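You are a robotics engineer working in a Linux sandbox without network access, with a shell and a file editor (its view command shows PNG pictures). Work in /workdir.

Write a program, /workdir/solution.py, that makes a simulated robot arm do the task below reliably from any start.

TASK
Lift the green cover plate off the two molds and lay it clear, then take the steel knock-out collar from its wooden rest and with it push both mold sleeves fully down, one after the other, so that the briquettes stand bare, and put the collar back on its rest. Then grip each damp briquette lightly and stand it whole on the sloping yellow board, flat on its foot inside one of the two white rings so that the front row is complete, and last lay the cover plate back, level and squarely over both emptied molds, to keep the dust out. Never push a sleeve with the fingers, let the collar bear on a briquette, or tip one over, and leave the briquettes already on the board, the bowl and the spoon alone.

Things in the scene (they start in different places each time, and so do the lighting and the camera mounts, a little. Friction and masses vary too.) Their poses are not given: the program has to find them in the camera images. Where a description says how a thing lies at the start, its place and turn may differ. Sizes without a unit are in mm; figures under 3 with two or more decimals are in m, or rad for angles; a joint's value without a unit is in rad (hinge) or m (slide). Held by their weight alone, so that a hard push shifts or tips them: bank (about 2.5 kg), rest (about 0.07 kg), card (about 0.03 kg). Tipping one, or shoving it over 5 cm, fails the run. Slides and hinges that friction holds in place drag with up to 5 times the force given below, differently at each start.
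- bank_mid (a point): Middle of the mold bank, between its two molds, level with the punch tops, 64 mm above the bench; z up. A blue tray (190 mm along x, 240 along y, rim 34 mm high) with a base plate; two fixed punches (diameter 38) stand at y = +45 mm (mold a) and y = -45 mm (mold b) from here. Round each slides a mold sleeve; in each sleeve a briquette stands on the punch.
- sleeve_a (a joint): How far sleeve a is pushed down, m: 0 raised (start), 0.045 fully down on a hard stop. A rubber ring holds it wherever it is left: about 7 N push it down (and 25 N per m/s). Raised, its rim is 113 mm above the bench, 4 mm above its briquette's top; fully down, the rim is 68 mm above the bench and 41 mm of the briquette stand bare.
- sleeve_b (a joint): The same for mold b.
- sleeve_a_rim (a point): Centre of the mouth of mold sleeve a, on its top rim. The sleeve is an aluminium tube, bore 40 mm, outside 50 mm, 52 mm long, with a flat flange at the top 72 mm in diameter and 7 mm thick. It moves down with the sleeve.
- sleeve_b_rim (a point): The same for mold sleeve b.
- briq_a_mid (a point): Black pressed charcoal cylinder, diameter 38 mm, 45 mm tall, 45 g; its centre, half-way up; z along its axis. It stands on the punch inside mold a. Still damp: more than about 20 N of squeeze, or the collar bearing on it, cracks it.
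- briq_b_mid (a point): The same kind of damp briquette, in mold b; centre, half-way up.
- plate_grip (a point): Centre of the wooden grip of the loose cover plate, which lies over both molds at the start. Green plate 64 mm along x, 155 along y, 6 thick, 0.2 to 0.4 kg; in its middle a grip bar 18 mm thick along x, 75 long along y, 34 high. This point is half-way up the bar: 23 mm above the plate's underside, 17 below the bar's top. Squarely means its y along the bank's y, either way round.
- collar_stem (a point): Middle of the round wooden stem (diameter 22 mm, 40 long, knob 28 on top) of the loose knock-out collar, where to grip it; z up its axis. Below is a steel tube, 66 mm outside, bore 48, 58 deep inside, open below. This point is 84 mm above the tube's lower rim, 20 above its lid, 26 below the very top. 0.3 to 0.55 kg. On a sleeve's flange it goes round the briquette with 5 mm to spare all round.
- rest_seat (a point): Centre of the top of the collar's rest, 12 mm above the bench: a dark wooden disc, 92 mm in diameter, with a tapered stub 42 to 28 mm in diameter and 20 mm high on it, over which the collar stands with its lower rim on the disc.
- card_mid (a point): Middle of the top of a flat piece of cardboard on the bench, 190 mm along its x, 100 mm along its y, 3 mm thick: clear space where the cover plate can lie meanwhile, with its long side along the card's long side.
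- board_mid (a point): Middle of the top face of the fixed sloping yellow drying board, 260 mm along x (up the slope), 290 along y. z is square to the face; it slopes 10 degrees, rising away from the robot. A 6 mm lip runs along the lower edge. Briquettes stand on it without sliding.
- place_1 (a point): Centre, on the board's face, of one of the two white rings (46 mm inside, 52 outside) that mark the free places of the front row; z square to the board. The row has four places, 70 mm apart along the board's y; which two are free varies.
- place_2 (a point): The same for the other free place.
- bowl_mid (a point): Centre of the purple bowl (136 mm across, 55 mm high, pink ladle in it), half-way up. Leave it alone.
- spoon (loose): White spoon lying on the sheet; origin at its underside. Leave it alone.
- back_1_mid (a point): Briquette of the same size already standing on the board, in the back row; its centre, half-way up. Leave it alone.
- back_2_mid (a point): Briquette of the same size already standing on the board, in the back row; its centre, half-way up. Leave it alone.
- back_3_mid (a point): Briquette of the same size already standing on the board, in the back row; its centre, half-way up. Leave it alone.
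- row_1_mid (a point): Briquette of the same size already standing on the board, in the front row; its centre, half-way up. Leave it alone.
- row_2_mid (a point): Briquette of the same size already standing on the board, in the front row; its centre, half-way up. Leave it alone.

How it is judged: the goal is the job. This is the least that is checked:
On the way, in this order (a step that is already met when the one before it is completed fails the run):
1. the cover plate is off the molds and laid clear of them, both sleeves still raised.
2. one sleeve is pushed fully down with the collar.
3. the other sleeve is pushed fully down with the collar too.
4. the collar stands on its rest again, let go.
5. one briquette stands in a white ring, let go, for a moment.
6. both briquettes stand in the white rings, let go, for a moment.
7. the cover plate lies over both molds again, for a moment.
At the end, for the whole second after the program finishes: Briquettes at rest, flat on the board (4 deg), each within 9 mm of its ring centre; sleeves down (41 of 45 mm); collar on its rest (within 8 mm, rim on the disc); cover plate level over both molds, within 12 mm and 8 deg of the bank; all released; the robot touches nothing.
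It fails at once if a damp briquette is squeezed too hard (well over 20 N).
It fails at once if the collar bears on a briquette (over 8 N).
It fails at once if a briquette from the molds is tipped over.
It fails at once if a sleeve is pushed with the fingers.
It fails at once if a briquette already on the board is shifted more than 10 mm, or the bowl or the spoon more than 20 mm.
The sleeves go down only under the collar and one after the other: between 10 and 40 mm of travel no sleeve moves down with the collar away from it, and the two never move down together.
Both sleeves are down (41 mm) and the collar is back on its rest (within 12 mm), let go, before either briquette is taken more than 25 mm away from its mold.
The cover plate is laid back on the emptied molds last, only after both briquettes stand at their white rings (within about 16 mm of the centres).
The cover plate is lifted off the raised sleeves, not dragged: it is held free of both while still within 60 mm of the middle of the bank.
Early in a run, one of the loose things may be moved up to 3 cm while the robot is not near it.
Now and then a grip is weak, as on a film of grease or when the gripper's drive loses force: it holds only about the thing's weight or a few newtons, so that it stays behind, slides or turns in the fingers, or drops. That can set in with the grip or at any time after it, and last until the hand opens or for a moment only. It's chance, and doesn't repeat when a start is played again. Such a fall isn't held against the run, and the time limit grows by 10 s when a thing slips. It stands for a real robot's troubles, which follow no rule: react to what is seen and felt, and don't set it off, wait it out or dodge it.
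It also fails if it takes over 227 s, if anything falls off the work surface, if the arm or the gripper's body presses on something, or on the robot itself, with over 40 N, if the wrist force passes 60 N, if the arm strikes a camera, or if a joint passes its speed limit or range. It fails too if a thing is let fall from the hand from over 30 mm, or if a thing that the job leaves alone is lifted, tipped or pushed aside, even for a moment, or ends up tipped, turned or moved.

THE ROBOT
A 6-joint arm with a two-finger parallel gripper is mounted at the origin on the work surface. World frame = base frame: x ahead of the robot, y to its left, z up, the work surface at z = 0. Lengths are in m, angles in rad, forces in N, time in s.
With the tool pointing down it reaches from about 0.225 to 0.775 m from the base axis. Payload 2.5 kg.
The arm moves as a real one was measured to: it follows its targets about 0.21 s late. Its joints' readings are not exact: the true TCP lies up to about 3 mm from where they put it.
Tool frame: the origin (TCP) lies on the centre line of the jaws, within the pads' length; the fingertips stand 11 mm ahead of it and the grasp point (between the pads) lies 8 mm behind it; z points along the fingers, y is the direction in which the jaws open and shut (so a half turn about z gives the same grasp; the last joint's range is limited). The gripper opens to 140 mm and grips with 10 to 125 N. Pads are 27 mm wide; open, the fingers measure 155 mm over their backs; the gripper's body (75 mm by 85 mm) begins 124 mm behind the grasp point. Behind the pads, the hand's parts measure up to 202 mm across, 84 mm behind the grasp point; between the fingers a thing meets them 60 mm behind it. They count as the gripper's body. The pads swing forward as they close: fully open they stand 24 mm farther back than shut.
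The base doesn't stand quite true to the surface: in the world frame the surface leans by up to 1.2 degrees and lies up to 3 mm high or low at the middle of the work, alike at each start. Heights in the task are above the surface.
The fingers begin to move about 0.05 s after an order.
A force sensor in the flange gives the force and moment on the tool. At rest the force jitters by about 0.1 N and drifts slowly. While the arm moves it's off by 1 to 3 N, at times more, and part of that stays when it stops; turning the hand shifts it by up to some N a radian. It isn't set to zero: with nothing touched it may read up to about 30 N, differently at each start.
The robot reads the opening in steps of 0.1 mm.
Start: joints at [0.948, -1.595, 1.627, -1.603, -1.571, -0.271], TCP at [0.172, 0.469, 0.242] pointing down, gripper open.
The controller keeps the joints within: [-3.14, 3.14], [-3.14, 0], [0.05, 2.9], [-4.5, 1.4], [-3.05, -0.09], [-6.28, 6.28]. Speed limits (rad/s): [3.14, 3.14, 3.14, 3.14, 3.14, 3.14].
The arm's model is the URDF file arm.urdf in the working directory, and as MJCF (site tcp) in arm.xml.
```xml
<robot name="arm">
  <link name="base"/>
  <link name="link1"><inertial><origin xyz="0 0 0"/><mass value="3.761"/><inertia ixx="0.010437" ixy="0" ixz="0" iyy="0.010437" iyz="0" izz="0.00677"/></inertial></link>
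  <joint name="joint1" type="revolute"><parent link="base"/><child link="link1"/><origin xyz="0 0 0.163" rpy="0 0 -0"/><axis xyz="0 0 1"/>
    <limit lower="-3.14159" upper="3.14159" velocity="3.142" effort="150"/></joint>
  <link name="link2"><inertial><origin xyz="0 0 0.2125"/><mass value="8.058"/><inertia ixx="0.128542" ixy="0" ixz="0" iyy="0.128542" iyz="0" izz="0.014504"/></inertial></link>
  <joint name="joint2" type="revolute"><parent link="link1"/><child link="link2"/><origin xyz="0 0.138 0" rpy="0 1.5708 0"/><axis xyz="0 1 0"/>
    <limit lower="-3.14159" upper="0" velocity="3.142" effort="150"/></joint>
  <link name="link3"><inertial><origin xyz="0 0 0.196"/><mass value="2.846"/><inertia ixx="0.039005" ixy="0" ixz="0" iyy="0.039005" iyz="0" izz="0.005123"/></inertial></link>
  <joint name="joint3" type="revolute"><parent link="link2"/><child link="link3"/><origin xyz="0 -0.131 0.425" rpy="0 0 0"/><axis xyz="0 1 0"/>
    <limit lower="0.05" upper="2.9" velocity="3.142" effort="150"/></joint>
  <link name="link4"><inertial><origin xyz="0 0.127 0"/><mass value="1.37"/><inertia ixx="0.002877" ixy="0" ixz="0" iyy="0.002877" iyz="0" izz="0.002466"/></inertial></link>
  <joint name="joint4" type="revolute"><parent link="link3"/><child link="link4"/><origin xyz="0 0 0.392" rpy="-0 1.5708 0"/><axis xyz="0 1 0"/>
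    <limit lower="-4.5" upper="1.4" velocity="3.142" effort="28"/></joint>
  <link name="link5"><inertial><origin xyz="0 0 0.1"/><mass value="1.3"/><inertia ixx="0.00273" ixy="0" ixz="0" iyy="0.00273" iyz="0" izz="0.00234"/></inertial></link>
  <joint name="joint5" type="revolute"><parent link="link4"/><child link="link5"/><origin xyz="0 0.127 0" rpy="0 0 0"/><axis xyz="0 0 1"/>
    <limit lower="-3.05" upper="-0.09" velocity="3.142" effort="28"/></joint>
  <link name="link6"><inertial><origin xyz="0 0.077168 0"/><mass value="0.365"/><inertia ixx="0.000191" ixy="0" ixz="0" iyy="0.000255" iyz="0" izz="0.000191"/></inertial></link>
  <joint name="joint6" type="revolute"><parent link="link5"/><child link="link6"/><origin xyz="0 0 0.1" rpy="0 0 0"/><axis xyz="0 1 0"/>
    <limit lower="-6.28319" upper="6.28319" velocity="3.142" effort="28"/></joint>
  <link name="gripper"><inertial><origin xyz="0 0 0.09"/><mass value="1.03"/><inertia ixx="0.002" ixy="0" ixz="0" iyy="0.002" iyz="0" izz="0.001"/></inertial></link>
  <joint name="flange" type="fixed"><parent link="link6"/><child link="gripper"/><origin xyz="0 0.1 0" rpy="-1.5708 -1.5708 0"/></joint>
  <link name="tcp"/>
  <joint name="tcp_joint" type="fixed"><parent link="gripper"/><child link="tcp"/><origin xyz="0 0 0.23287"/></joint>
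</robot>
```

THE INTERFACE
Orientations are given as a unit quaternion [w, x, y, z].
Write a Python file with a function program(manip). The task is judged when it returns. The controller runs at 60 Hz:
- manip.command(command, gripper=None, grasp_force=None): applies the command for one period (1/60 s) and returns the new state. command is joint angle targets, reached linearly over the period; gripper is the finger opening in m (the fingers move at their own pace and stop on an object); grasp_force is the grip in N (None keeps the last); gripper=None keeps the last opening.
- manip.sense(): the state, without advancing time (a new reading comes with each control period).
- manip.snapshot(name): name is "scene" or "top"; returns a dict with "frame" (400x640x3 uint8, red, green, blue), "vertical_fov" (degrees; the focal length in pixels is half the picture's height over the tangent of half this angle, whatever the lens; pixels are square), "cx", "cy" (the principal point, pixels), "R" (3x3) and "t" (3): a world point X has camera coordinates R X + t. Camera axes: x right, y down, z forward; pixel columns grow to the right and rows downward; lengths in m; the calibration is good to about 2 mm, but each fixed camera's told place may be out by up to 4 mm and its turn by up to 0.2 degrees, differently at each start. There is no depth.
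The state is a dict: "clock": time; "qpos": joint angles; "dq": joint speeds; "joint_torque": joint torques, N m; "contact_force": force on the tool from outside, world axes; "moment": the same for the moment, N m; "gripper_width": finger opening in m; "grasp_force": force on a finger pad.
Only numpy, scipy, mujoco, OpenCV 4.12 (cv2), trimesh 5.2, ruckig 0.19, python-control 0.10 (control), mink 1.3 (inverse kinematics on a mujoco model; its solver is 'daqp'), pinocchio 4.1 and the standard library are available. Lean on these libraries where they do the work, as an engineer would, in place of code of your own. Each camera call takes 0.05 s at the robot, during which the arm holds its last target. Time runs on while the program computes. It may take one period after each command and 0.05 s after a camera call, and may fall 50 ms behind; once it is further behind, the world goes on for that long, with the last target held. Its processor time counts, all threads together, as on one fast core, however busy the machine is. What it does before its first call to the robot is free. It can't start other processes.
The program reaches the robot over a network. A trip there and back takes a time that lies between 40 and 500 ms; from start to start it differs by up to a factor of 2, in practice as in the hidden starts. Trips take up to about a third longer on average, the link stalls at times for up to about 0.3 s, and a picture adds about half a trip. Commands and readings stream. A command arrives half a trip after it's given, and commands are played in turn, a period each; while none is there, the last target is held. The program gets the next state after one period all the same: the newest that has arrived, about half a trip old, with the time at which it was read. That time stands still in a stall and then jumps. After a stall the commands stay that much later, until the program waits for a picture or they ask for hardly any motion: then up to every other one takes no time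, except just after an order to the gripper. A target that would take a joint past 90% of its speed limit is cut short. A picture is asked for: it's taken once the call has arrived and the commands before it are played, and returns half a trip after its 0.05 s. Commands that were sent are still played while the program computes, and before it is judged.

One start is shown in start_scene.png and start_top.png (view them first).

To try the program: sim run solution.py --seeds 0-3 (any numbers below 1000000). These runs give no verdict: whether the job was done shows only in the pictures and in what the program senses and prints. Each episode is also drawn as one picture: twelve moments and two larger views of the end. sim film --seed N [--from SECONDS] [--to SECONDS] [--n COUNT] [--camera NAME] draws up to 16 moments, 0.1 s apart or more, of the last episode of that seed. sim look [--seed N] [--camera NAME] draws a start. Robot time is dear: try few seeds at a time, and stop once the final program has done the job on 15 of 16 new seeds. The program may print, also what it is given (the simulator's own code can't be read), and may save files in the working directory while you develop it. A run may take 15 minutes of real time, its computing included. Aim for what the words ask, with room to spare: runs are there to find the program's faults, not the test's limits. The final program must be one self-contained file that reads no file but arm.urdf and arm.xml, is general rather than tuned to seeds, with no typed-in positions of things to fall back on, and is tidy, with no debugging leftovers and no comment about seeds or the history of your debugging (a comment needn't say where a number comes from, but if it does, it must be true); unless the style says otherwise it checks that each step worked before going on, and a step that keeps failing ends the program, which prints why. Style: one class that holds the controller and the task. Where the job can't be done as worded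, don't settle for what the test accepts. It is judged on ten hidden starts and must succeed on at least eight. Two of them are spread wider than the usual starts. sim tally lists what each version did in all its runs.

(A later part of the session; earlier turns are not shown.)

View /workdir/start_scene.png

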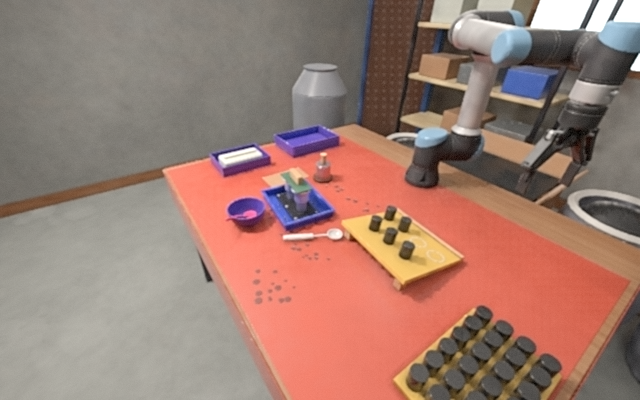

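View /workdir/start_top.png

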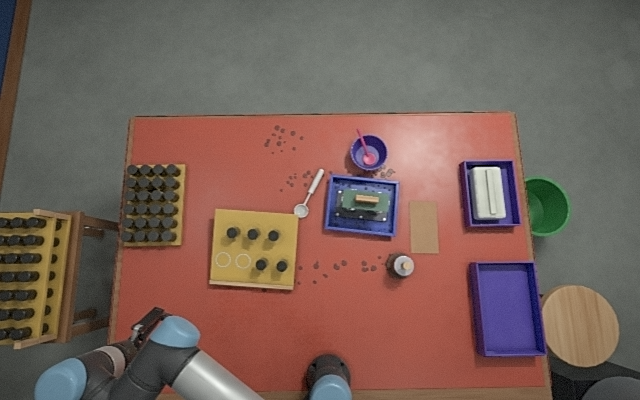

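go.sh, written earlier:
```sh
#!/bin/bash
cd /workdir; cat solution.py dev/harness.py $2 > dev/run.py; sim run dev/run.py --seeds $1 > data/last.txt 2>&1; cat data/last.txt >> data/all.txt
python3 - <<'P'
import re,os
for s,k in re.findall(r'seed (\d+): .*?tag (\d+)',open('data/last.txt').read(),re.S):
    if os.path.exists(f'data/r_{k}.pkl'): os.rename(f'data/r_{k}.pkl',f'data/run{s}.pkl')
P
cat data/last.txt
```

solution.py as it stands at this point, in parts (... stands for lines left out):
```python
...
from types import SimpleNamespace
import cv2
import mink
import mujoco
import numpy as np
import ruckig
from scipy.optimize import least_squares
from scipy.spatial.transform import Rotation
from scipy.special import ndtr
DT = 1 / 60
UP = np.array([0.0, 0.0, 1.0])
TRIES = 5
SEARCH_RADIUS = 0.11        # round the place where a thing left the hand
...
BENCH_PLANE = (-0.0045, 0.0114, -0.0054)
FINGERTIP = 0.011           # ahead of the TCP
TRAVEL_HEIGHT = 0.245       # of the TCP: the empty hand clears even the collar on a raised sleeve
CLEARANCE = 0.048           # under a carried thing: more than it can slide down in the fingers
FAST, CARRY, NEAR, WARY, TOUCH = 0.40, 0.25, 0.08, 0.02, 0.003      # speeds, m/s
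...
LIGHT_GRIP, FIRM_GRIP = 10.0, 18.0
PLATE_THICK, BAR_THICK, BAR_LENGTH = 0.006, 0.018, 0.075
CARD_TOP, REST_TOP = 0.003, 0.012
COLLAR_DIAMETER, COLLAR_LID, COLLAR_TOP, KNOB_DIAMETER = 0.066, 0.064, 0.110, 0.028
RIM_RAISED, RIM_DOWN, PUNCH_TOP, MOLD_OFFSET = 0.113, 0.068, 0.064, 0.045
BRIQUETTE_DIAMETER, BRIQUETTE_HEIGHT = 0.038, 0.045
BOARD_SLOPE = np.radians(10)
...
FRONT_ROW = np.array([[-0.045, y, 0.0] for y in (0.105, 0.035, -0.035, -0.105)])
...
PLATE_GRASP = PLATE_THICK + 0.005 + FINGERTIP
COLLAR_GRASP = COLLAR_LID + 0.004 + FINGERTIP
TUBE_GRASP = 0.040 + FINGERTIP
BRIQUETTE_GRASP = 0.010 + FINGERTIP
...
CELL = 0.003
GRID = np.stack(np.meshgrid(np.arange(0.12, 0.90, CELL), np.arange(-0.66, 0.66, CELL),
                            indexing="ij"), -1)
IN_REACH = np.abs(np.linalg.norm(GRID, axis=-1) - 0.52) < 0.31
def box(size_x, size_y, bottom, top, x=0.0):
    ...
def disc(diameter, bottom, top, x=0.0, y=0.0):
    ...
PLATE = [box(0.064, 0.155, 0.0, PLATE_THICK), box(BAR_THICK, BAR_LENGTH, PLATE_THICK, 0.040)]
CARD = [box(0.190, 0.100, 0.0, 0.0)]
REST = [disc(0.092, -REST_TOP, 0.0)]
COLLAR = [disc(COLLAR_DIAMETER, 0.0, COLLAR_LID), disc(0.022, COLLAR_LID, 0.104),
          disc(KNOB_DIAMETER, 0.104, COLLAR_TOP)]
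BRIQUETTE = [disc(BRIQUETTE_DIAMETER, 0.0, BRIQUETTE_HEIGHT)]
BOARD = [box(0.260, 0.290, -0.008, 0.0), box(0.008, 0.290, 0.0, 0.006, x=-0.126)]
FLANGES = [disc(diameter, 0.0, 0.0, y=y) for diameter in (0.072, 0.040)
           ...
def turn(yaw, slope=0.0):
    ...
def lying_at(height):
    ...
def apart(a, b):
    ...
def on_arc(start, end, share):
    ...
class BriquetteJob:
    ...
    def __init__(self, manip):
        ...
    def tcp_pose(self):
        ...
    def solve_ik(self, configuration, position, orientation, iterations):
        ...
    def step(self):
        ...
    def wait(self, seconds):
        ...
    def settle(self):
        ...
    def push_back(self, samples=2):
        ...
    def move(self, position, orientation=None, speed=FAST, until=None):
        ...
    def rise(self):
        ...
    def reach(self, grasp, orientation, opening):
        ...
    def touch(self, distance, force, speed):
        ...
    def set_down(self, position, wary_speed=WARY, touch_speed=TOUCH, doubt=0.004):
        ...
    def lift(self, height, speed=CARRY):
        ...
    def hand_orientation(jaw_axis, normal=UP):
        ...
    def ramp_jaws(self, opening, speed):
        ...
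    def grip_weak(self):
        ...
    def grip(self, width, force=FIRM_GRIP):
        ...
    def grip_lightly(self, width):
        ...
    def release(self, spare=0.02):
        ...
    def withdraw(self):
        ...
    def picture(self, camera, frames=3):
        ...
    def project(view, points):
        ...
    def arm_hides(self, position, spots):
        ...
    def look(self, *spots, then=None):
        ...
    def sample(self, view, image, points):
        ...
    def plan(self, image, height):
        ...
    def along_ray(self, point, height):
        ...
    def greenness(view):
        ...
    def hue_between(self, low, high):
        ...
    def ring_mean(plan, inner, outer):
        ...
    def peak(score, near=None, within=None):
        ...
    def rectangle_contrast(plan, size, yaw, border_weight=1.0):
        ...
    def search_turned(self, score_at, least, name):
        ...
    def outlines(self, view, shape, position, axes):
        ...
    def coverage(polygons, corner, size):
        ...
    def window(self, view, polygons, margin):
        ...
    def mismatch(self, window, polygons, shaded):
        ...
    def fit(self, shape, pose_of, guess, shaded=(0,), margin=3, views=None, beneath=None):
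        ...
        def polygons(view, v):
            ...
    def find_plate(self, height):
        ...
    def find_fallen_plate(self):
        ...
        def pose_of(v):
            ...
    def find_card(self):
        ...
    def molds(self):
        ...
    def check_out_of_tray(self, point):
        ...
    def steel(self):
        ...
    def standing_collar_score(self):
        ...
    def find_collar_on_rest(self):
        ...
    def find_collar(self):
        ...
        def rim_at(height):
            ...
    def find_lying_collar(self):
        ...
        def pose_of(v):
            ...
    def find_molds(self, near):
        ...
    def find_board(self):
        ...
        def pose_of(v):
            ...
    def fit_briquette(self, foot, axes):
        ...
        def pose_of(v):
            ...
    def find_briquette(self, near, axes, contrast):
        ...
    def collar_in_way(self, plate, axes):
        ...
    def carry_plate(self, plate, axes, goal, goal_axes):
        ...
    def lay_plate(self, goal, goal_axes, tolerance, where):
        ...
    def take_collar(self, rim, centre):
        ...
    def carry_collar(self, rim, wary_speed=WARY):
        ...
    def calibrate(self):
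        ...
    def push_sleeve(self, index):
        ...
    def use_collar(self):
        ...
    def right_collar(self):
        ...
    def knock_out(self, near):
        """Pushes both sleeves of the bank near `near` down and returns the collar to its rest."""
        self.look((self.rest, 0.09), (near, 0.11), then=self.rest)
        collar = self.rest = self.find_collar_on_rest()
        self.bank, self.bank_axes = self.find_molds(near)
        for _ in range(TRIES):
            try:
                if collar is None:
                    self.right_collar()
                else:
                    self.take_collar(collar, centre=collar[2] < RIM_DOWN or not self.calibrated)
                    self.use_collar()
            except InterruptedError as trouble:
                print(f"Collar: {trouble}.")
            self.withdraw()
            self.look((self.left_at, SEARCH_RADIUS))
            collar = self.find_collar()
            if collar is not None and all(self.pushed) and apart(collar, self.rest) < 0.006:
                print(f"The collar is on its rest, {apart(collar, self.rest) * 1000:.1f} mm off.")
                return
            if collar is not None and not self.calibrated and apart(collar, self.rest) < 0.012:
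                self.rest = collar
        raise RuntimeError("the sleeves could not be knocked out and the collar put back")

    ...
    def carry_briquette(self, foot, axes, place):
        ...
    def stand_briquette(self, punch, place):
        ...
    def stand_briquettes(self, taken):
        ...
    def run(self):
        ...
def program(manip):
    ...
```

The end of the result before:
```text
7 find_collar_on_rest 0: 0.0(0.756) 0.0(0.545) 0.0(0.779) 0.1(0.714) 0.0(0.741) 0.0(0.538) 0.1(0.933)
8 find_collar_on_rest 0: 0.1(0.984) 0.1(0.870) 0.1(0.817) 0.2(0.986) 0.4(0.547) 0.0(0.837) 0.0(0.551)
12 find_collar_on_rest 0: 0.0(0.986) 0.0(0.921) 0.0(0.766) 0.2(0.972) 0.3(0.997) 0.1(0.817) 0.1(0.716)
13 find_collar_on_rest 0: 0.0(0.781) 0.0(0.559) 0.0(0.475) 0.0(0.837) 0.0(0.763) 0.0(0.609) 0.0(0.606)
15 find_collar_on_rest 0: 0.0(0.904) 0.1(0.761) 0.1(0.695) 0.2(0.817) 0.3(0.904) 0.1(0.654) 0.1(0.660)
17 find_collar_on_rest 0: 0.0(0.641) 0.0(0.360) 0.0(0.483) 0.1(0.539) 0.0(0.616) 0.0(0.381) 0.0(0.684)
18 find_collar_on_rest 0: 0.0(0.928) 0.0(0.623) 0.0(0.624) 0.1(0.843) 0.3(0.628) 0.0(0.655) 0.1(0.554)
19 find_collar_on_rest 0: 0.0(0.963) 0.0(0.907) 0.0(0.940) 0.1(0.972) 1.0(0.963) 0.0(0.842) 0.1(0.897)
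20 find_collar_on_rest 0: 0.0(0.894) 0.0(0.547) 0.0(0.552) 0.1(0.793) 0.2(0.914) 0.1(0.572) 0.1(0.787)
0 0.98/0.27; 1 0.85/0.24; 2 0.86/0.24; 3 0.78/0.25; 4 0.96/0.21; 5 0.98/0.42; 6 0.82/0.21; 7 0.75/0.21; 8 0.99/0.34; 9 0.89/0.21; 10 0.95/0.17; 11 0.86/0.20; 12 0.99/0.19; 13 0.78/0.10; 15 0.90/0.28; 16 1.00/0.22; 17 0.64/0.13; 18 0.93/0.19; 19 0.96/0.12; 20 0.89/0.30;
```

```bash
cd /workdir; time dev/go.sh 20-23 | grep -v -e drawn -e " 0.0 find"
```

```text
seed 20: ran (157.83 s, 2.12 s of it while the program computed)
  peaks (forces smoothed over 0.04 s; joint_speed as a share of its limit): {'wrist_N': 13.55, 'joint_speed': 0.57}
  printed:
    tag 9387055
    4.5 find_plate [542.6, -115.1, 113.0] yaw-0.3/z0.0 
    17.3 set_down  at [615.5, -370.2, 26.1] dz 1.1
    21.6 find_plate [612.2, -374.0, 3.0] yaw68.0/z0.0 
    The cover plate lies on the card, 5.0 mm and 0.1 deg off.
    23.6 find_collar_on_rest [467.9, -333.7, 12.0] 
    23.6 find_molds [544.2, -115.1, 0.0] yaw0.6/z0.0 
    45.4 set_down  at [543.7, -70.1, 192.0] dz -0.0
    48.7 find_collar [545.6, -74.2, 113.0] 
    52.2 calibrate  shift [-1.9, 4.1, 0.0]
    59.3 set_down  at [541.8, -66.0, 192.4] dz 0.4
    Sleeve a is on its stop after 44.9 mm.
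    66.2 push_sleeve  z 147.5
    74.3 set_down  at [542.8, -156.0, 192.4] dz 0.4
    Sleeve b is on its stop after 44.8 mm.
    81.3 push_sleeve  z 147.6
    90.7 set_down  at [467.9, -333.7, 91.8] dz 0.8
    94.7 find_collar [466.9, -333.7, 12.0] 
    The collar is on its rest, 1.0 mm off.
    100.7 grip_lightly  gave [0.0, 0.0, 0.0]
    111.3 set_down  at [542.4, 445.4, 57.9] dz 3.4
    115.9 find_briquette [547.1, 445.9, 33.9] off [0.5, 0.8, 0.1]
    A briquette stands in its ring, 0.9 mm off.
    121.2 grip_lightly  gave [0.0, 0.0, 0.0]
    131.8 set_down  at [538.7, 375.5, 57.8] dz 3.2
    136.2 find_briquette [543.2, 376.1, 33.9] off [0.3, 0.9, 0.1]
    A briquette stands in its ring, 1.0 mm off.
    137.9 find_plate [600.7, -391.5, 3.0] yaw68.8/z0.0 
    152.0 set_down  at [542.3, -111.0, 89.7] dz -0.3
    155.8 find_plate [541.8, -111.2, 68.0] yaw1.0/z0.0 
    The cover plate lies over the molds, 0.5 mm and 0.3 deg off.
    Job done.
seed 21: ran (161.73 s, 1.81 s of it while the program computed)
  peaks (forces smoothed over 0.04 s; joint_speed as a share of its limit): {'wrist_N': 13.32, 'joint_speed': 0.6}
  printed:
    tag 5608579
    4.0 find_plate [468.5, -98.0, 113.0] yaw-10.3/z0.0 
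    16.8 set_down  at [535.5, -335.0, 26.1] dz 1.1
    20.9 find_plate [544.0, -333.0, 3.0] yaw68.3/z0.0 
    The cover plate lies on the card, 8.7 mm and 0.0 deg off.
    22.8 find_collar_on_rest [338.7, -276.0, 12.0] 
    22.8 find_molds [467.9, -98.1, 0.0] yaw-10.5/z0.0 
    44.2 set_down  at [476.1, -53.9, 192.1] dz 0.1
    47.4 find_collar [481.7, -52.2, 113.0] 
    50.8 calibrate  shift [-5.6, -1.7, 0.0]
    57.9 set_down  at [470.5, -55.6, 192.3] dz 0.3
    Sleeve a is on its stop after 44.8 mm.
    64.7 push_sleeve  z 147.5
    72.8 set_down  at [454.0, -144.0, 192.4] dz 0.4
    Sleeve b is on its stop after 44.8 mm.
    79.6 push_sleeve  z 147.6
    89.0 set_down  at [338.7, -276.0, 91.7] dz 0.7
    92.7 find_collar [337.0, -275.7, 12.0] 
    The collar is on its rest, 1.7 mm off.
    98.6 grip_lightly  gave [0.0, 0.0, 0.0]
    113.0 set_down  at [549.7, 442.6, 58.1] dz -4.9
    117.5 find_briquette [553.8, 441.2, 42.5] off [1.3, -1.5, 0.2]
    A briquette stands in its ring, 2.0 mm off.
    122.7 grip_lightly  gave [-0.0, 0.0, 0.0]
    136.9 set_down  at [556.4, 232.7, 57.7] dz -5.3
    140.9 find_briquette [560.5, 231.7, 42.5] off [1.4, -1.1, 0.2]
    A briquette stands in its ring, 1.8 mm off.
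    141.8 find_plate [555.0, -322.1, 3.0] yaw73.6/z0.0 
    156.0 set_down  at [462.2, -99.8, 89.8] dz -0.2
    159.8 find_plate [462.7, -100.4, 68.0] yaw-10.4/z0.0 
    The cover plate lies over the molds, 0.7 mm and 0.1 deg off.
    Job done.
seed 22: ran (172.98 s, 1.9 s of it while the program computed)
  peaks (forces smoothed over 0.04 s; joint_speed as a share of its limit): {'wrist_N': 13.58, 'joint_speed': 0.7}
  printed:
    tag 3556847
    3.9 find_plate [522.0, -59.9, 113.0] yaw3.7/z0.0 
    17.4 set_down  at [647.8, -295.0, 26.4] dz 1.4
    21.6 find_plate [641.0, -297.6, 3.0] yaw-73.0/z0.0 
    The cover plate lies on the card, 7.3 mm and 0.5 deg off.
    23.8 find_collar_on_rest [463.3, -410.2, 12.0] 
    23.8 find_molds [522.4, -59.8, 0.0] yaw3.8/z0.0 
    Collar: it slid out of the fingers.
    38.6 find_collar [460.5, -410.9, 12.0] 
    61.0 set_down  at [519.4, -14.9, 191.8] dz -0.2
    64.4 find_collar [518.1, -16.7, 113.0] 
    67.8 calibrate  shift [1.3, 1.8, 0.0]
    74.9 set_down  at [520.7, -13.2, 192.4] dz 0.4
    Sleeve a is on its stop after 44.9 mm.
    81.9 push_sleeve  z 147.5
    89.9 set_down  at [526.6, -103.0, 192.5] dz 0.5
    Sleeve b is on its stop after 44.9 mm.
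    96.8 push_sleeve  z 147.6
    106.5 set_down  at [460.5, -410.9, 92.4] dz 1.4
    110.4 find_collar [458.9, -408.9, 12.0] 
    The collar is on its rest, 2.6 mm off.
    116.5 grip_lightly  gave [0.0, 0.0, 0.0]
    126.7 set_down  at [446.4, 328.7, 57.5] dz 2.7
    130.9 find_briquette [451.1, 328.3, 34.3] off [0.6, -0.4, 0.1]
    A briquette stands in its ring, 0.7 mm off.
    136.1 grip_lightly  gave [0.0, 0.0, 0.0]
    146.5 set_down  at [446.7, 258.7, 57.3] dz 2.5
    150.6 find_briquette [451.3, 257.9, 34.2] off [0.6, -0.8, 0.1]
    A briquette stands in its ring, 1.0 mm off.
    152.3 find_plate [635.7, -320.3, 3.0] yaw-65.2/z0.0 
    167.2 set_down  at [523.7, -58.1, 90.0] dz 0.0
    171.1 find_plate [523.6, -60.1, 68.0] yaw4.8/z0.0 
    The cover plate lies over the molds, 2.0 mm and 1.0 deg off.
    Job done.
seed 23: ran (157.24 s, 1.62 s of it while the program computed)
  peaks (forces smoothed over 0.04 s; joint_speed as a share of its limit): {'wrist_N': 12.71, 'joint_speed': 0.7}
  printed:
    tag 11367954
    4.5 find_plate [603.2, -73.7, 113.0] yaw-10.2/z0.0 
    17.8 set_down  at [590.8, -308.8, 26.0] dz 1.0
    22.1 find_plate [582.2, -313.4, 3.0] yaw85.1/z0.0 
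    The cover plate lies on the card, 9.7 mm and 0.2 deg off.
    24.1 find_collar_on_rest [342.4, -310.8, 12.0] 
    24.1 find_molds [604.1, -73.8, 0.0] yaw-9.8/z0.0 
    46.1 set_down  at [611.8, -29.5, 192.3] dz 0.3
    49.6 find_collar [612.5, -34.5, 113.0] 
    53.1 calibrate  shift [-0.7, 5.0, 0.0]
    60.3 set_down  at [611.0, -24.5, 192.4] dz 0.4
    Sleeve a is on its stop after 44.9 mm.
    67.3 push_sleeve  z 147.5
    75.4 set_down  at [595.6, -113.2, 192.4] dz 0.4
    Sleeve b is on its stop after 45.0 mm.
    82.5 push_sleeve  z 147.5
    92.7 set_down  at [342.4, -310.8, 91.5] dz 0.5
    96.6 find_collar [339.7, -308.2, 12.0] 
    The collar is on its rest, 3.8 mm off.
    102.7 grip_lightly  gave [0.0, 0.0, 0.0]
    112.2 set_down  at [582.4, 357.6, 57.5] dz 4.3
    116.7 find_briquette [586.4, 357.8, 32.5] off [-0.3, 0.4, -0.1]
    A briquette stands in its ring, 0.6 mm off.
    122.0 grip_lightly  gave [0.0, 0.0, 0.0]
    131.6 set_down  at [572.4, 218.0, 57.2] dz 3.9
    135.8 find_briquette [576.1, 218.1, 32.4] off [-0.6, 0.4, -0.1]
    A briquette stands in its ring, 0.8 mm off.
    136.8 find_plate [572.1, -328.1, 3.0] yaw-91.0/z0.0 
    151.2 set_down  at [603.3, -68.8, 90.1] dz 0.1
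    155.3 find_plate [601.5, -73.2, 68.0] yaw-10.3/z0.0 
    The cover plate lies over the molds, 4.7 mm and 0.5 deg off.
    Job done.
4 run

real	8m1.768s
user	0m0.113s
sys	0m0.060s
```

```bash
cd /workdir; sed -i 's/all(self.pushed) and apart(collar, self.rest) < 0.006/all(self.pushed) and apart(collar, self.rest) < 0.008/' solution.py
cat > dev/drop3.py <<'E'

class Sab:
    def __init__(s,m): s.m=m; s.until=-1; s.weak=-1; s.n=0; s.j=None; s.done=set(); s.nb=0
    def sense(s): return s.m.sense()
    def snapshot(s,n): return s.m.snapshot(n)
    def command(s,q,w,f):
        j=s.j; s.n+=1
        if j is not None and j.held_width is not None:
            kind={17:'plate',27:'collar',37:'briq',38:'briq'}.get(round(j.held_width*1e3)); p=j.tcp_pose()[0]; A=int(j.tag)%2
            def once(k,c,weak=False):
                if c and k not in s.done:
                    s.done.add(k); print('FORCED',k,fmt(p)); s.w=j.held_width+.005
                    if weak: s.weak=s.n+20
                    else: s.until=s.n+(40 if k!='ring' else 9)
            if kind=='collar':
                once('sleeve',j.pushed[0] and not j.pushed[1] and .155<p[2]<.16 and A)
                once('weakcollar',j.pushed[0] and not j.pushed[1] and .17<p[2]<.18 and not A,True)
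            if kind=='briq':
                once('punch',apart(p,j.bank)<.06 and p[2]>.088 and A)
                once('weakbriq',apart(p,j.bank)<.06 and p[2]>.10 and not A,True)
                once('ring',apart(p,j.board)<.15 and p[2]<(.075 if A else .085))
            if kind=='plate' and all(j.pushed): once('plate',apart(p,j.bank)<.01 and p[2]<.125)
        st=dict(s.m.command(q,s.w if s.n<s.until else w,f))
        if s.n<s.weak: st['grasp_force']*=.6
        return st
def program(m):
    m=Sab(m); j=Dev(m); m.j=j
    try: j.run(); print('Job done.')
    except RuntimeError as e: print('Stopped',e)
    except Exception: traceback.print_exc()
    finally:
        j.picture('top',1); j.picture('scene',1); j.dump()
E
time dev/go.sh 20,21 dev/drop3.py | grep -v -e drawn -e " 0.0 find"
```

```text
seed 20: ran (187.57 s, 2.12 s of it while the program computed)
  peaks (forces smoothed over 0.04 s; joint_speed as a share of its limit): {'wrist_N': 21.43, 'joint_speed': 0.57}
  printed:
    tag 9387055
    4.5 find_plate [542.6, -115.1, 113.0] yaw-0.3/z0.0 
    17.2 set_down  at [615.5, -370.2, 26.1] dz 1.1
    21.5 find_plate [612.2, -374.0, 3.0] yaw68.1/z0.0 
    The cover plate lies on the card, 5.0 mm and 0.1 deg off.
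    23.4 find_collar_on_rest [467.9, -333.7, 12.0] 
    23.4 find_molds [544.2, -115.1, 0.0] yaw0.6/z0.0 
    45.1 set_down  at [543.7, -70.1, 191.9] dz -0.1
    48.5 find_collar [545.5, -74.2, 113.0] 
    52.0 calibrate  shift [-1.8, 4.1, 0.0]
    59.1 set_down  at [541.8, -66.0, 192.3] dz 0.3
    Sleeve a is on its stop after 44.9 mm.
    66.0 push_sleeve  z 147.5
    FORCED sleeve [541.7, -65.9, 155.1]
    66.72 GRIP CHANGE f 17.5->0.2 w 27.5 [541.8, -66.0, 178.8]
    67.41 GRIP CHANGE f 1.0->1.4 w 27.7 [541.8, -66.0, 178.8]
    67.42 GRIP CHANGE f 1.4->18.1 w 26.1 [541.8, -66.0, 178.8]
    67.69 GRIP CHANGE f 18.1->12.8 w 26.5 [541.8, -66.0, 175.1]
    67.71 GRIP CHANGE f 12.8->10.5 w 26.7 [541.8, -66.0, 174.8]
    67.72 GRIP CHANGE f 10.5->9.0 w 26.9 [541.8, -66.0, 174.4]
    72.91 GRIP CHANGE f 9.0->7.6 w 27.5 [541.8, -66.0, 143.0]
    72.94 GRIP CHANGE f 7.6->6.7 w 27.5 [541.8, -66.0, 143.0]
    72.98 GRIP CHANGE f 6.7->5.9 w 27.5 [541.8, -66.0, 143.0]
    73.0 set_down  at [541.8, -66.0, 143.0] dz -4.5
    Collar: the grip went weak.
    76.8 find_collar [541.2, -65.6, 68.0] 
    88.8 set_down  at [542.9, -156.0, 192.4] dz 0.4
    Sleeve b is on its stop after 44.9 mm.
    95.8 push_sleeve  z 147.5
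    105.3 set_down  at [467.9, -333.7, 91.8] dz 0.8
    109.3 find_collar [466.7, -333.6, 12.0] 
    The collar is on its rest, 1.2 mm off.
    115.2 grip_lightly  gave [0.0, 0.0, 0.0]
    FORCED punch [541.7, -65.9, 88.4]
    115.85 GRIP CHANGE f 9.7->0.0 w 39.8 [541.8, -66.0, 109.5]
    116.52 GRIP CHANGE f 1.0->11.0 w 37.0 [541.8, -66.0, 109.5]
    116.98 GRIP CHANGE f 11.0->12.8 w 37.0 [541.8, -66.0, 109.6]
    119.7 set_down  at [541.8, -66.0, 107.9] dz 22.9
    Briquette: the grip went weak.
    123.6 find_briquette  
    124.5 find_briquette [540.5, -64.6, 64.0] off [-1.4, 1.4, 0.0]
    129.9 grip_lightly  gave [0.0, 0.0, 0.0]
    FORCED ring [539.5, 445.6, 74.7]
    137.13 GRIP CHANGE f 9.7->0.0 w 38.3 [541.1, 445.5, 66.0]
    137.32 GRIP CHANGE f 1.0->11.9 w 37.3 [541.7, 445.4, 62.4]
    140.7 set_down  at [540.9, 445.5, 66.9] dz 12.4
    145.3 find_briquette [547.3, 445.7, 33.9] off [0.5, 0.6, 0.1]
    A briquette stands in its ring, 0.7 mm off.
    150.6 grip_lightly  gave [0.0, 0.0, 0.0]
    161.5 set_down  at [538.7, 375.5, 57.8] dz 3.3
    165.9 find_briquette [543.3, 376.2, 33.9] off [0.4, 0.9, 0.1]
    A briquette stands in its ring, 1.0 mm off.
    167.7 find_plate [599.9, -393.0, 3.0] yaw69.1/z0.0 
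    FORCED plate [542.2, -110.9, 124.9]
    177.90 GRIP CHANGE f 18.9->1.1 w 18.2 [542.3, -111.0, 116.3]
    178.58 GRIP CHANGE f 1.1->2.2 w 18.2 [542.3, -111.0, 114.8]
    178.60 GRIP CHANGE f 2.2->20.1 w 16.6 [542.3, -111.0, 114.8]
    180.9 set_down  at [542.3, -111.0, 113.5] dz 23.5
    184.9 find_plate [549.9, -120.7, 3.0] yaw1.1/z0.0 
    184.9 find_plate [541.7, -110.8, 68.0] yaw1.3/z0.0 
    184.9 find_fallen_plate [541.7, -110.8, 68.0] yaw1.3/z0.0 
    The cover plate lies over the molds, 0.7 mm and 0.7 deg off.
    Job done.
seed 21: ran (179.16 s, 1.91 s of it while the program computed)
  peaks (forces smoothed over 0.04 s; joint_speed as a share of its limit): {'wrist_N': 32.25, 'joint_speed': 0.6}
  printed:
    tag 5608579
    4.1 find_plate [468.5, -97.9, 113.0] yaw-10.3/z0.0 
    15.9 set_down  at [535.5, -335.0, 28.9] dz 3.9
    20.0 find_plate [544.0, -332.9, 3.0] yaw68.5/z0.0 
    The cover plate lies on the card, 8.8 mm and 0.2 deg off.
    21.8 find_collar_on_rest [338.7, -276.0, 12.0] 
    21.8 find_molds [467.9, -98.1, 0.0] yaw-10.5/z0.0 
    43.2 set_down  at [476.1, -53.9, 198.2] dz 6.2
    46.2 find_collar [481.6, -52.2, 113.0] 
    49.5 calibrate  shift [-5.5, -1.6, 0.0]
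    56.7 set_down  at [470.5, -55.5, 192.3] dz 0.3
    Sleeve a is on its stop after 44.1 mm.
    62.7 push_sleeve  z 148.2
    FORCED sleeve [470.4, -55.5, 155.3]
    63.37 GRIP CHANGE f 17.5->0.3 w 27.5 [470.5, -55.5, 173.5]
    64.05 GRIP CHANGE f 1.0->1.7 w 27.7 [470.5, -55.5, 173.5]
    64.07 GRIP CHANGE f 1.7->17.7 w 26.3 [470.5, -55.5, 173.5]
    66.4 set_down  at [470.5, -55.5, 173.9] dz 25.7
    Collar: the grip went weak.
    69.9 find_collar [470.5, -54.1, 68.0] 
    81.9 set_down  at [454.1, -144.0, 192.4] dz 0.4
    Sleeve b is on its stop after 44.8 mm.
    88.6 push_sleeve  z 147.6
    98.0 set_down  at [338.7, -276.0, 91.6] dz 0.6
    101.7 find_collar [336.4, -276.5, 12.0] 
    The collar is on its rest, 2.4 mm off.
    107.6 grip_lightly  gave [-0.0, 0.0, 0.0]
    FORCED punch [470.4, -55.5, 88.1]
    108.13 GRIP CHANGE f 9.7->0.0 w 38.3 [470.5, -55.5, 99.1]
    108.83 GRIP CHANGE f 1.0->11.2 w 37.3 [470.5, -55.5, 97.8]
    109.08 GRIP CHANGE f 11.2->12.6 w 37.3 [470.5, -55.5, 99.3]
    111.3 set_down  at [470.5, -55.5, 99.1] dz 14.1
    Briquette: the grip went weak.
    115.1 find_briquette  
    116.0 find_briquette [469.4, -54.6, 64.0] off [-1.1, 1.0, 0.0]
    121.2 grip_lightly  gave [0.0, 0.0, 0.0]
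    FORCED ring [546.7, 442.5, 74.9]
    128.64 GRIP CHANGE f 9.7->0.0 w 38.3 [547.7, 442.5, 69.9]
    128.82 GRIP CHANGE f 1.0->11.0 w 37.3 [547.7, 442.5, 69.9]
    130.2 set_down  at [547.7, 442.5, 69.9] dz 6.9
    134.7 find_briquette [554.1, 441.3, 42.6] off [1.5, -1.4, 0.3]
    A briquette stands in its ring, 2.1 mm off.
    139.8 grip_lightly  gave [-0.0, 0.0, 0.0]
    154.1 set_down  at [556.5, 232.7, 57.8] dz -5.2
    158.2 find_briquette [560.6, 231.6, 42.6] off [1.4, -1.2, 0.2]
    A briquette stands in its ring, 1.8 mm off.
    159.1 find_plate [555.9, -320.9, 3.0] yaw73.9/z0.0 
    FORCED plate [462.2, -99.7, 124.7]
    169.42 GRIP CHANGE f 18.5->0.0 w 20.8 [462.3, -99.8, 116.3]
    170.08 GRIP CHANGE f 1.0->2.4 w 18.2 [462.3, -99.8, 103.0]
    170.10 GRIP CHANGE f 2.4->19.6 w 16.9 [462.3, -99.8, 102.7]
    172.7 set_down  at [462.3, -99.8, 107.3] dz 17.3
    176.6 find_plate [465.3, -108.9, 3.0] yaw-10.6/z0.0 
    176.6 find_plate [462.9, -100.0, 68.0] yaw-10.5/z0.0 
    176.6 find_fallen_plate [462.9, -100.0, 68.0] yaw-10.5/z0.0 
    The cover plate lies over the molds, 0.6 mm and 0.0 deg off.
    Job done.
2 run

real	8m48.414s
user	0m0.126s
sys	0m0.060s
```

```bash
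cd /workdir; awk 'length>108{print FILENAME":"NR": "length": "$0}' solution.py; python3 -m pyflakes solution.py 2>&1 | head; sed -n 312,610p solution.py
```

```text
solution.py:408: 113:         return cv2.filter2D(plan, -1, (body / body.sum() - border_weight * edge / edge.sum()).astype(np.float32))
solution.py:477: 111:             return (self.outlines(view, *beneath) if beneath else []) + self.outlines(view, shape, *pose_of(v))
solution.py:525: 113:         guess = self.search_turned(lambda yaw: self.rectangle_contrast(brown, (0.190, 0.100), yaw), 0.35, "card")
solution.py:596: 113:         steel, wood = (self.plan(mask, COLLAR_DIAMETER / 2) for mask in (self.steel(), self.hue_between(15, 50)))
solution.py:602: 110:             place, score = self.peak(stem * np.roll(tube, np.round(0.056 * along / CELL).astype(int), (0, 1)))
solution.py:631: 109:         x, y, yaw = self.search_turned(lambda yaw: self.rectangle_contrast(yellow, (0.256, 0.290), yaw, 0.5),
solution.py:697: 117:                 print(f"The cover plate lies {where}, {distance * 1000:.1f} mm and {np.degrees(angle):.1f} deg off.")
solution.py:754: 109:             stopped = self.move(bottom + 0.004 * UP, speed=0.015, until=lambda: self.push_back() > free + 42)
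solution.py:820: 109:         self.reach(foot + BRIQUETTE_GRASP * axes[:, 2], self.hand_orientation(axes[:, 0], axes[:, 2]), 0.062)
solution.py:843: 111:                     raise RuntimeError("a briquette has fallen and stands neither at its mold nor at its ring")
        shot = shots[0]
        focal = rgb.shape[0] / 2 / np.tan(np.radians(shot["vertical_fov"]) / 2)
        lens = np.array([[focal, 0, shot["cx"]], [0, focal, shot["cy"]], [0, 0, 1]])
        axes = shot["R"] @ self.bench_axes
        eye = -axes.T @ (shot["t"] + shot["R"] @ self.bench_origin)
        if camera == "top":
            eye = eye + self.camera_shift
        return SimpleNamespace(
            eye=eye, matrix=lens @ axes, rgb=rgb, hsv=cv2.cvtColor(rgb, cv2.COLOR_RGB2HSV),
            ycc=cv2.GaussianBlur(cv2.cvtColor(rgb, cv2.COLOR_RGB2YCrCb), (0, 0), 0.6))

    @staticmethod
    def project(view, points):
        rays = (points - view.eye) @ view.matrix.T
        return rays[..., :2] / rays[..., 2:]

    def arm_hides(self, position, spots):
        """Whether the arm, its TCP at `position`, would hide any (point, radius) from the top."""
        self.scratch.update(self.commanded.q)
        for share in np.linspace(0.125, 1.0, 8):
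            self.solve_ik(self.scratch, on_arc(self.position, position, share), self.orientation, 1)
        joints = np.vstack([self.scratch.data.xpos[2:], position])
        links = np.linspace(joints[:-1], joints[1:], 8).reshape(-1, 3)
        eye = self.view.eye
        for point, radius in spots:
            scale = (eye[2] - point[2]) / (eye[2] - links[:, 2])
            shadows = eye + (links - eye) * scale[:, None]
            if np.any(np.linalg.norm(shadows - point, axis=1) < radius + 0.085 * scale):
                return True
        return False

    def look(self, *spots, then=None):
        """Takes a top picture with the (point, radius) spots in view, on the way to point `then`."""
        self.rise()
        then = self.position if then is None else then
        stands = [self.position] + [
            np.array([reach * np.cos(angle), reach * np.sin(angle), self.position[2]])
            for reach in (0.30, 0.45) for angle in np.radians(np.arange(-75, 76, 15))]
        stands.sort(key=lambda s: np.linalg.norm(s - self.position) + 2 * np.linalg.norm(s - then))
        stand = next((s for s in stands if not self.arm_hides(s, spots)), None)
        if stand is None:
            raise RuntimeError("the arm cannot get out of the camera's way")
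        self.move(stand)
        self.wait(0.35)
        self.view = self.picture("top")
        self.step()

    # ------------------------------------------------------------------ finding things

    def sample(self, view, image, points):
        """The values of `image`, which belongs to `view`, at a 2-D array of points in space."""
        pixels = self.project(view, points).astype(np.float32)
        return cv2.remap(image.astype(np.float32), pixels, None, cv2.INTER_LINEAR)

    def plan(self, image, height):
        """`image`, of the top view, resampled on the search grid at `height`."""
        return self.sample(self.view, image, np.dstack([GRID, np.full(GRID.shape[:2], height)]))

    def along_ray(self, point, height):
        """The point at `height` that the top camera sees in line with `point`."""
        eye = self.view.eye
        return eye + (point - eye) * (eye[2] - height) / (eye[2] - point[2])

    @staticmethod
    def greenness(view):
        red, green, blue = np.moveaxis(view.rgb, -1, 0)
        return green - (red + blue) / 2

    def hue_between(self, low, high):
        hue, saturation, _ = np.moveaxis(self.view.hsv, -1, 0)
        return (hue > low) & (hue < high) & (saturation > 0.15)

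    @staticmethod
    def ring_mean(plan, inner, outer):
        """At each cell, the mean of `plan` over a ring around it."""
        reach = int(outer / CELL) + 1
        radius = np.hypot(*np.mgrid[-reach:reach + 1, -reach:reach + 1]) * CELL
        ring = ((radius >= inner) & (radius < outer)).astype(np.float32)
        return cv2.filter2D(plan, -1, ring / ring.sum())

    @staticmethod
    def peak(score, near=None, within=None):
        """The place and value of the best score `within` this of `near`, or else within reach."""
        allowed = IN_REACH if near is None else np.linalg.norm(GRID - near[:2], axis=-1) < within
        score = np.where(allowed, score, -np.inf)
        cell = np.unravel_index(score.argmax(), score.shape)
        return GRID[cell], score[cell]

    @staticmethod
    def rectangle_contrast(plan, size, yaw, border_weight=1.0):
        """At each cell, the mean of `plan` in a turned rectangle minus the mean along its border."""
        border = 0.012
        reach = int(np.hypot(size[0] / 2 + border, size[1] / 2 + border) / CELL) + 1
        offsets = np.dstack(np.mgrid[-reach:reach + 1, -reach:reach + 1]) * CELL
        outside = (np.abs(offsets @ turn(yaw)[:2, :2]) - np.array(size) / 2).max(-1)
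        body, edge = outside < 0, (outside >= 0) & (outside < border)
        return cv2.filter2D(plan, -1, (body / body.sum() - border_weight * edge / edge.sum()).astype(np.float32))

    def search_turned(self, score_at, least, name):
        """The (x, y, yaw) with the best score, `score_at(yaw)` being a plan of scores."""
        yaws = np.radians(np.arange(-90, 90, 7.5))
        places, scores = zip(*(self.peak(score_at(yaw)) for yaw in yaws))
        best = np.argmax(scores)
        if scores[best] < least:
            raise RuntimeError(f"the {name} is not to be seen")
        return np.r_[places[best], yaws[best]]

    def outlines(self, view, shape, position, axes):
        """Convex image polygons in painting order: each solid's silhouette, then its top."""
        polygons = []
        for outline, bottom, top in shape:
            upper, lower = (self.project(view, np.insert(outline, 2, z, axis=1) @ axes.T + position)
                            for z in (top, bottom))
            polygons += [np.vstack([upper, lower]), upper] if top > bottom else [upper]
        return [p[cv2.convexHull(p.astype(np.float32), returnPoints=False)[:, 0]] for p in polygons]

    @staticmethod
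    def coverage(polygons, corner, size):
        """The share of each pixel in a window that shows the background and each polygon."""
        layers = np.zeros((len(polygons) + 1, size[1], size[0]))
        layers[0] = 1.0
        for index in range(len(polygons), 0, -1):
            points = polygons[index - 1] - corner
            edges = np.roll(points, -1, axis=0) - points
            normals = edges[:, ::-1] * [1, -1] / (np.linalg.norm(edges, axis=1)[:, None] + 1e-12)
            (u0, v0), (u1, v1) = np.clip([points.min(0) - 3, points.max(0) + 4], 0, size).astype(int)
            pixels = np.stack(np.meshgrid(np.arange(u0, u1), np.arange(v0, v1)), -1)
            outside = (pixels @ normals.T - (normals * points).sum(1)).max(-1)
            layers[index, v0:v1, u0:u1] = ndtr(-outside / 0.65) * layers[0, v0:v1, u0:u1]
            layers[0] -= layers[index]
        return layers

    def window(self, view, polygons, margin):
        """The pixels within `margin` of the polygons, with smooth weights for ten sectors."""
        points = np.vstack(polygons)
        corner = np.maximum(points.min(0) - margin - 5, 0).astype(int)
        end = np.minimum(points.max(0) + margin + 6, view.ycc.shape[1::-1]).astype(int)
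        background = self.coverage(polygons, corner, end - corner)[0] > 0.5
        mask = cv2.distanceTransform(background.astype(np.uint8), cv2.DIST_L2, 5) <= margin
        rows, columns = ((c - c.mean()) / c.std() for c in np.nonzero(mask))
        sectors = np.exp(8 * np.cos(np.arctan2(rows, columns)[:, None] - np.arange(10) * np.pi / 5))
        colours = view.ycc[corner[1]:end[1], corner[0]:end[0]][mask].astype(float)
        return SimpleNamespace(view=view, corner=corner, size=end - corner, mask=mask,
                               sectors=sectors / sectors.sum(1, keepdims=True),
                               colours=colours - colours.mean(0))

    def mismatch(self, window, polygons, shaded):
        """Picture minus rendering, each face in the colour that suits it best.

        The `shaded` layers (0 is the background) may change colour from sector to sector."""
        sharp = self.coverage(polygons, window.corner, window.size)
        soft = np.array([cv2.GaussianBlur(layer, (0, 0), 1.3) for layer in sharp])
        errors = []
        for layers, seen in ((sharp, window.colours[:, :1]), (soft, 1.5 * window.colours[:, 1:])):
            basis = layers[:, window.mask].T
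            basis = np.hstack([basis] + [basis[:, [k]] * window.sectors for k in shaded])
            paint = np.linalg.solve(basis.T @ basis + 0.01 * np.eye(basis.shape[1]), basis.T @ seen)
            errors.append((seen - basis @ paint).ravel())
        return np.concatenate(errors)

    def fit(self, shape, pose_of, guess, shaded=(0,), margin=3, views=None, beneath=None):
        """Refines the parameters `guess` of `pose_of` until the rendered shape matches the views.

        `beneath` is a (shape, position, axes) that is known to lie under it."""
        def polygons(view, v):
            return (self.outlines(view, *beneath) if beneath else []) + self.outlines(view, shape, *pose_of(v))

        for _ in range(2):
            windows = [self.window(view, self.outlines(view, shape, *pose_of(guess)), margin)
                       for view in views or [self.view]]
            guess = least_squares(
                lambda v: np.concatenate([self.mismatch(w, polygons(w.view, v), shaded) for w in windows]),
                guess, loss="soft_l1", f_scale=0.03, x_scale="jac", max_nfev=12, ftol=1e-3, xtol=None).x
        return guess

    def find_plate(self, height):
        """The pose of the middle of the plate's underside, known to lie level at `height`."""
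        green = self.plan(self.greenness(self.view), height + PLATE_THICK)
        warmth = self.plan(self.view.rgb[..., 0] - self.view.rgb[..., 2], height + 0.03)
        guess = self.search_turned(
            lambda yaw: np.minimum(self.rectangle_contrast(green, (0.064, 0.155), yaw),
                                   0.5 * self.rectangle_contrast(warmth, (BAR_THICK, BAR_LENGTH), yaw)),
            0.013, "cover plate, grip up,")
        return lying_at(height)(self.fit(PLATE, lying_at(height), guess, shaded=(0, 2, 3)))

    def find_fallen_plate(self):
        """The pose of a plate that left the hand: where it lay before, or at any height and slant."""
        def pose_of(v):
            return v[:3], Rotation.from_euler("ZXY", v[3:]).as_matrix()

        before, before_axes = self.plate
        middle, axes = self.find_plate(before[2])
        if before_axes[2, 2] > 0.999 and apart(middle, before) < 0.012:
            return middle, axes
        side = self.picture("scene")
        middles = np.array([self.along_ray(middle, z) for z in np.arange(0.0, 0.13, 0.004)])
        face = np.mgrid[-0.028:0.029:0.008, -0.07:0.071:0.01, 0.006:0.007].reshape(3, -1).T @ axes.T
        share = self.sample(side, self.greenness(side), middles[:, None] + face).mean(1)
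        guess = np.r_[middles[share.argmax()], np.arctan2(axes[1, 0], axes[0, 0]), 0.0, 0.0]
        for _ in range(2):
            guess = self.fit(PLATE, pose_of, guess, shaded=(0, 2), margin=4, views=[self.view, side])
        middle, axes = pose_of(guess)
        bar = middle + np.outer(np.linspace(-0.025, 0.025, 9), axes[:, 1]) + 0.028 * axes[:, 2]
        if axes[2, 2] < 0.7 or self.sample(self.view, self.hue_between(15, 50), bar[None]).mean() < 0.6:
            raise RuntimeError("the cover plate has fallen over")
        support = min([CARD_TOP] + self.rim_heights, key=lambda height: abs(height - middle[2]))
        if axes[2, 2] > np.cos(np.radians(7)) and abs(support - middle[2]) < 0.012:
            return self.find_plate(support)
        middle[2] = max(middle[2], np.abs(axes[2, :2]) @ (0.032, 0.0775))      # not below the bench
        return middle + 0.005 * axes[:, 2], axes        # errs on the safe side for the fingertips

    def find_card(self):
        brown = self.plan(self.hue_between(18, 42), CARD_TOP)
        guess = self.search_turned(lambda yaw: self.rectangle_contrast(brown, (0.190, 0.100), yaw), 0.35, "card")
        return lying_at(CARD_TOP)(self.fit(CARD, lying_at(CARD_TOP), guess))

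    def molds(self):
        """The centres of the two sleeves' rims."""
        return [self.bank + side * MOLD_OFFSET * self.bank_axes[:, 1] + height * UP
                for side, height in zip((1, -1), self.rim_heights)]

    def check_out_of_tray(self, point):
        if np.all(np.abs((point[:2] - self.bank[:2]) @ self.bank_axes[:2, :2]) < (0.095, 0.120)):
            raise RuntimeError("the collar has fallen into the tray, too close to the sleeves to grip")

    def steel(self):
        """Mask of what is grey in the top view, the cover plate left out."""
        mask = (self.view.hsv[..., 1] < 0.25).astype(np.uint8)
        for polygon in self.outlines(self.view, PLATE, *self.plate):
            cv2.fillConvexPoly(mask, np.round(polygon).astype(np.int32), 0)
        return mask

    def standing_collar_score(self):
        """A plan of how well a collar at the rest's height would fit: a wooden knob on a grey disc."""
        red, green, blue = np.moveaxis(self.view.rgb, -1, 0)
        tests = []
        for tint, wood in ((red - blue, 0.16), (green - blue, 0.08)):
            plan = self.plan(tint / (red + 0.1) / wood, REST_TOP + COLLAR_TOP)
            middle = self.ring_mean(plan, 0.0, 0.010)
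            tests += [middle, 1.5 * (middle - np.maximum(self.ring_mean(plan, 0.020, 0.026), 0))]
        knob = np.clip(np.min(tests, axis=0), 0, 1)
        lid = self.ring_mean(self.plan(self.steel(), REST_TOP + COLLAR_LID), 0.018, 0.030)
        board_near = self.ring_mean(self.plan(self.hue_between(38, 65), REST_TOP + COLLAR_LID), 0.035, 0.06)
        return knob * lid * np.clip(1 - 4 * board_near, 0, 1)

    def find_collar_on_rest(self):
        """The centre of the collar's lower rim: over a dark disc, the red sheet showing round it."""
        red, green, blue = np.moveaxis(self.view.rgb, -1, 0)
        sheet = self.plan(red - green > np.maximum(0.1 * red, 1.5 * (green - blue)), 0.0)
        value = self.plan(self.view.hsv[..., 2], REST_TOP)
        darker = 1 - self.ring_mean(value, 0.034, 0.044) / (self.ring_mean(value, 0.050, 0.065) + 0.01)
        guess, score = self.peak(self.standing_collar_score() * np.clip(darker / 0.2, 0, 1)
                                 * np.minimum(self.ring_mean(sheet, 0.055, 0.09) / 0.6, 1))
        if score < 0.12:
            raise RuntimeError("the collar is not to be seen on its rest")
        return np.r_[self.fit(REST + COLLAR, lying_at(REST_TOP), guess), REST_TOP]

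    def find_collar(self):
        """The centre of the lower rim of the collar just handled, or None if it does not stand."""
        scores = self.standing_collar_score()
        for within, least in ((0.05, 0.35), (0.25, 0.7)):
            place, score = self.peak(scores, self.left_at, within)
            if score > least:
                break
        else:
            return None

        def rim_at(height):
            return self.along_ray(np.r_[place, REST_TOP + COLLAR_LID], height + COLLAR_LID)[:2]

        for mold in sorted(self.molds(), key=lambda mold: -mold[2]):
            if apart(rim_at(mold[2]), mold) < 0.046:
                flanges = (FLANGES, self.bank + mold[2] * UP, self.bank_axes)
                return np.r_[self.fit(COLLAR, lying_at(mold[2]), rim_at(mold[2]), beneath=flanges), mold[2]]
        if apart(place, self.rest) < 0.046:
            return np.r_[self.fit(REST + COLLAR, lying_at(REST_TOP), place), REST_TOP]
        self.check_out_of_tray(rim_at(0.0))
        return np.r_[self.fit(COLLAR, lying_at(0.0), rim_at(0.0)), 0.0]

    def find_lying_collar(self):
        """The knob's centre, and the direction from the tube to it, of the collar lying on the bench."""
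        def pose_of(v):
            return np.array([v[0], v[1], COLLAR_DIAMETER / 2]), turn(v[2], -np.pi / 2)

        steel, wood = (self.plan(mask, COLLAR_DIAMETER / 2) for mask in (self.steel(), self.hue_between(15, 50)))
        stem = self.ring_mean(wood, 0.0, 0.009) - self.ring_mean(wood, 0.026, 0.034)
        tube = self.ring_mean(steel, 0.0, 0.024)
        best_score, best = 0.5, None
        for yaw in np.radians(np.arange(0, 360, 7.5)):
            along = turn(yaw)[:2, 0]
            place, score = self.peak(stem * np.roll(tube, np.round(0.056 * along / CELL).astype(int), (0, 1)))
            if score > best_score:
                best_score, best = score, np.r_[place - 0.088 * along, yaw]
        if best is None:
            raise RuntimeError("the collar is lost from sight")
        rim, axes = pose_of(self.fit(COLLAR, pose_of, best))
        return rim + (COLLAR_TOP - 0.003) * axes[:, 2], axes[:, 2]

    def find_molds(self, near):
```

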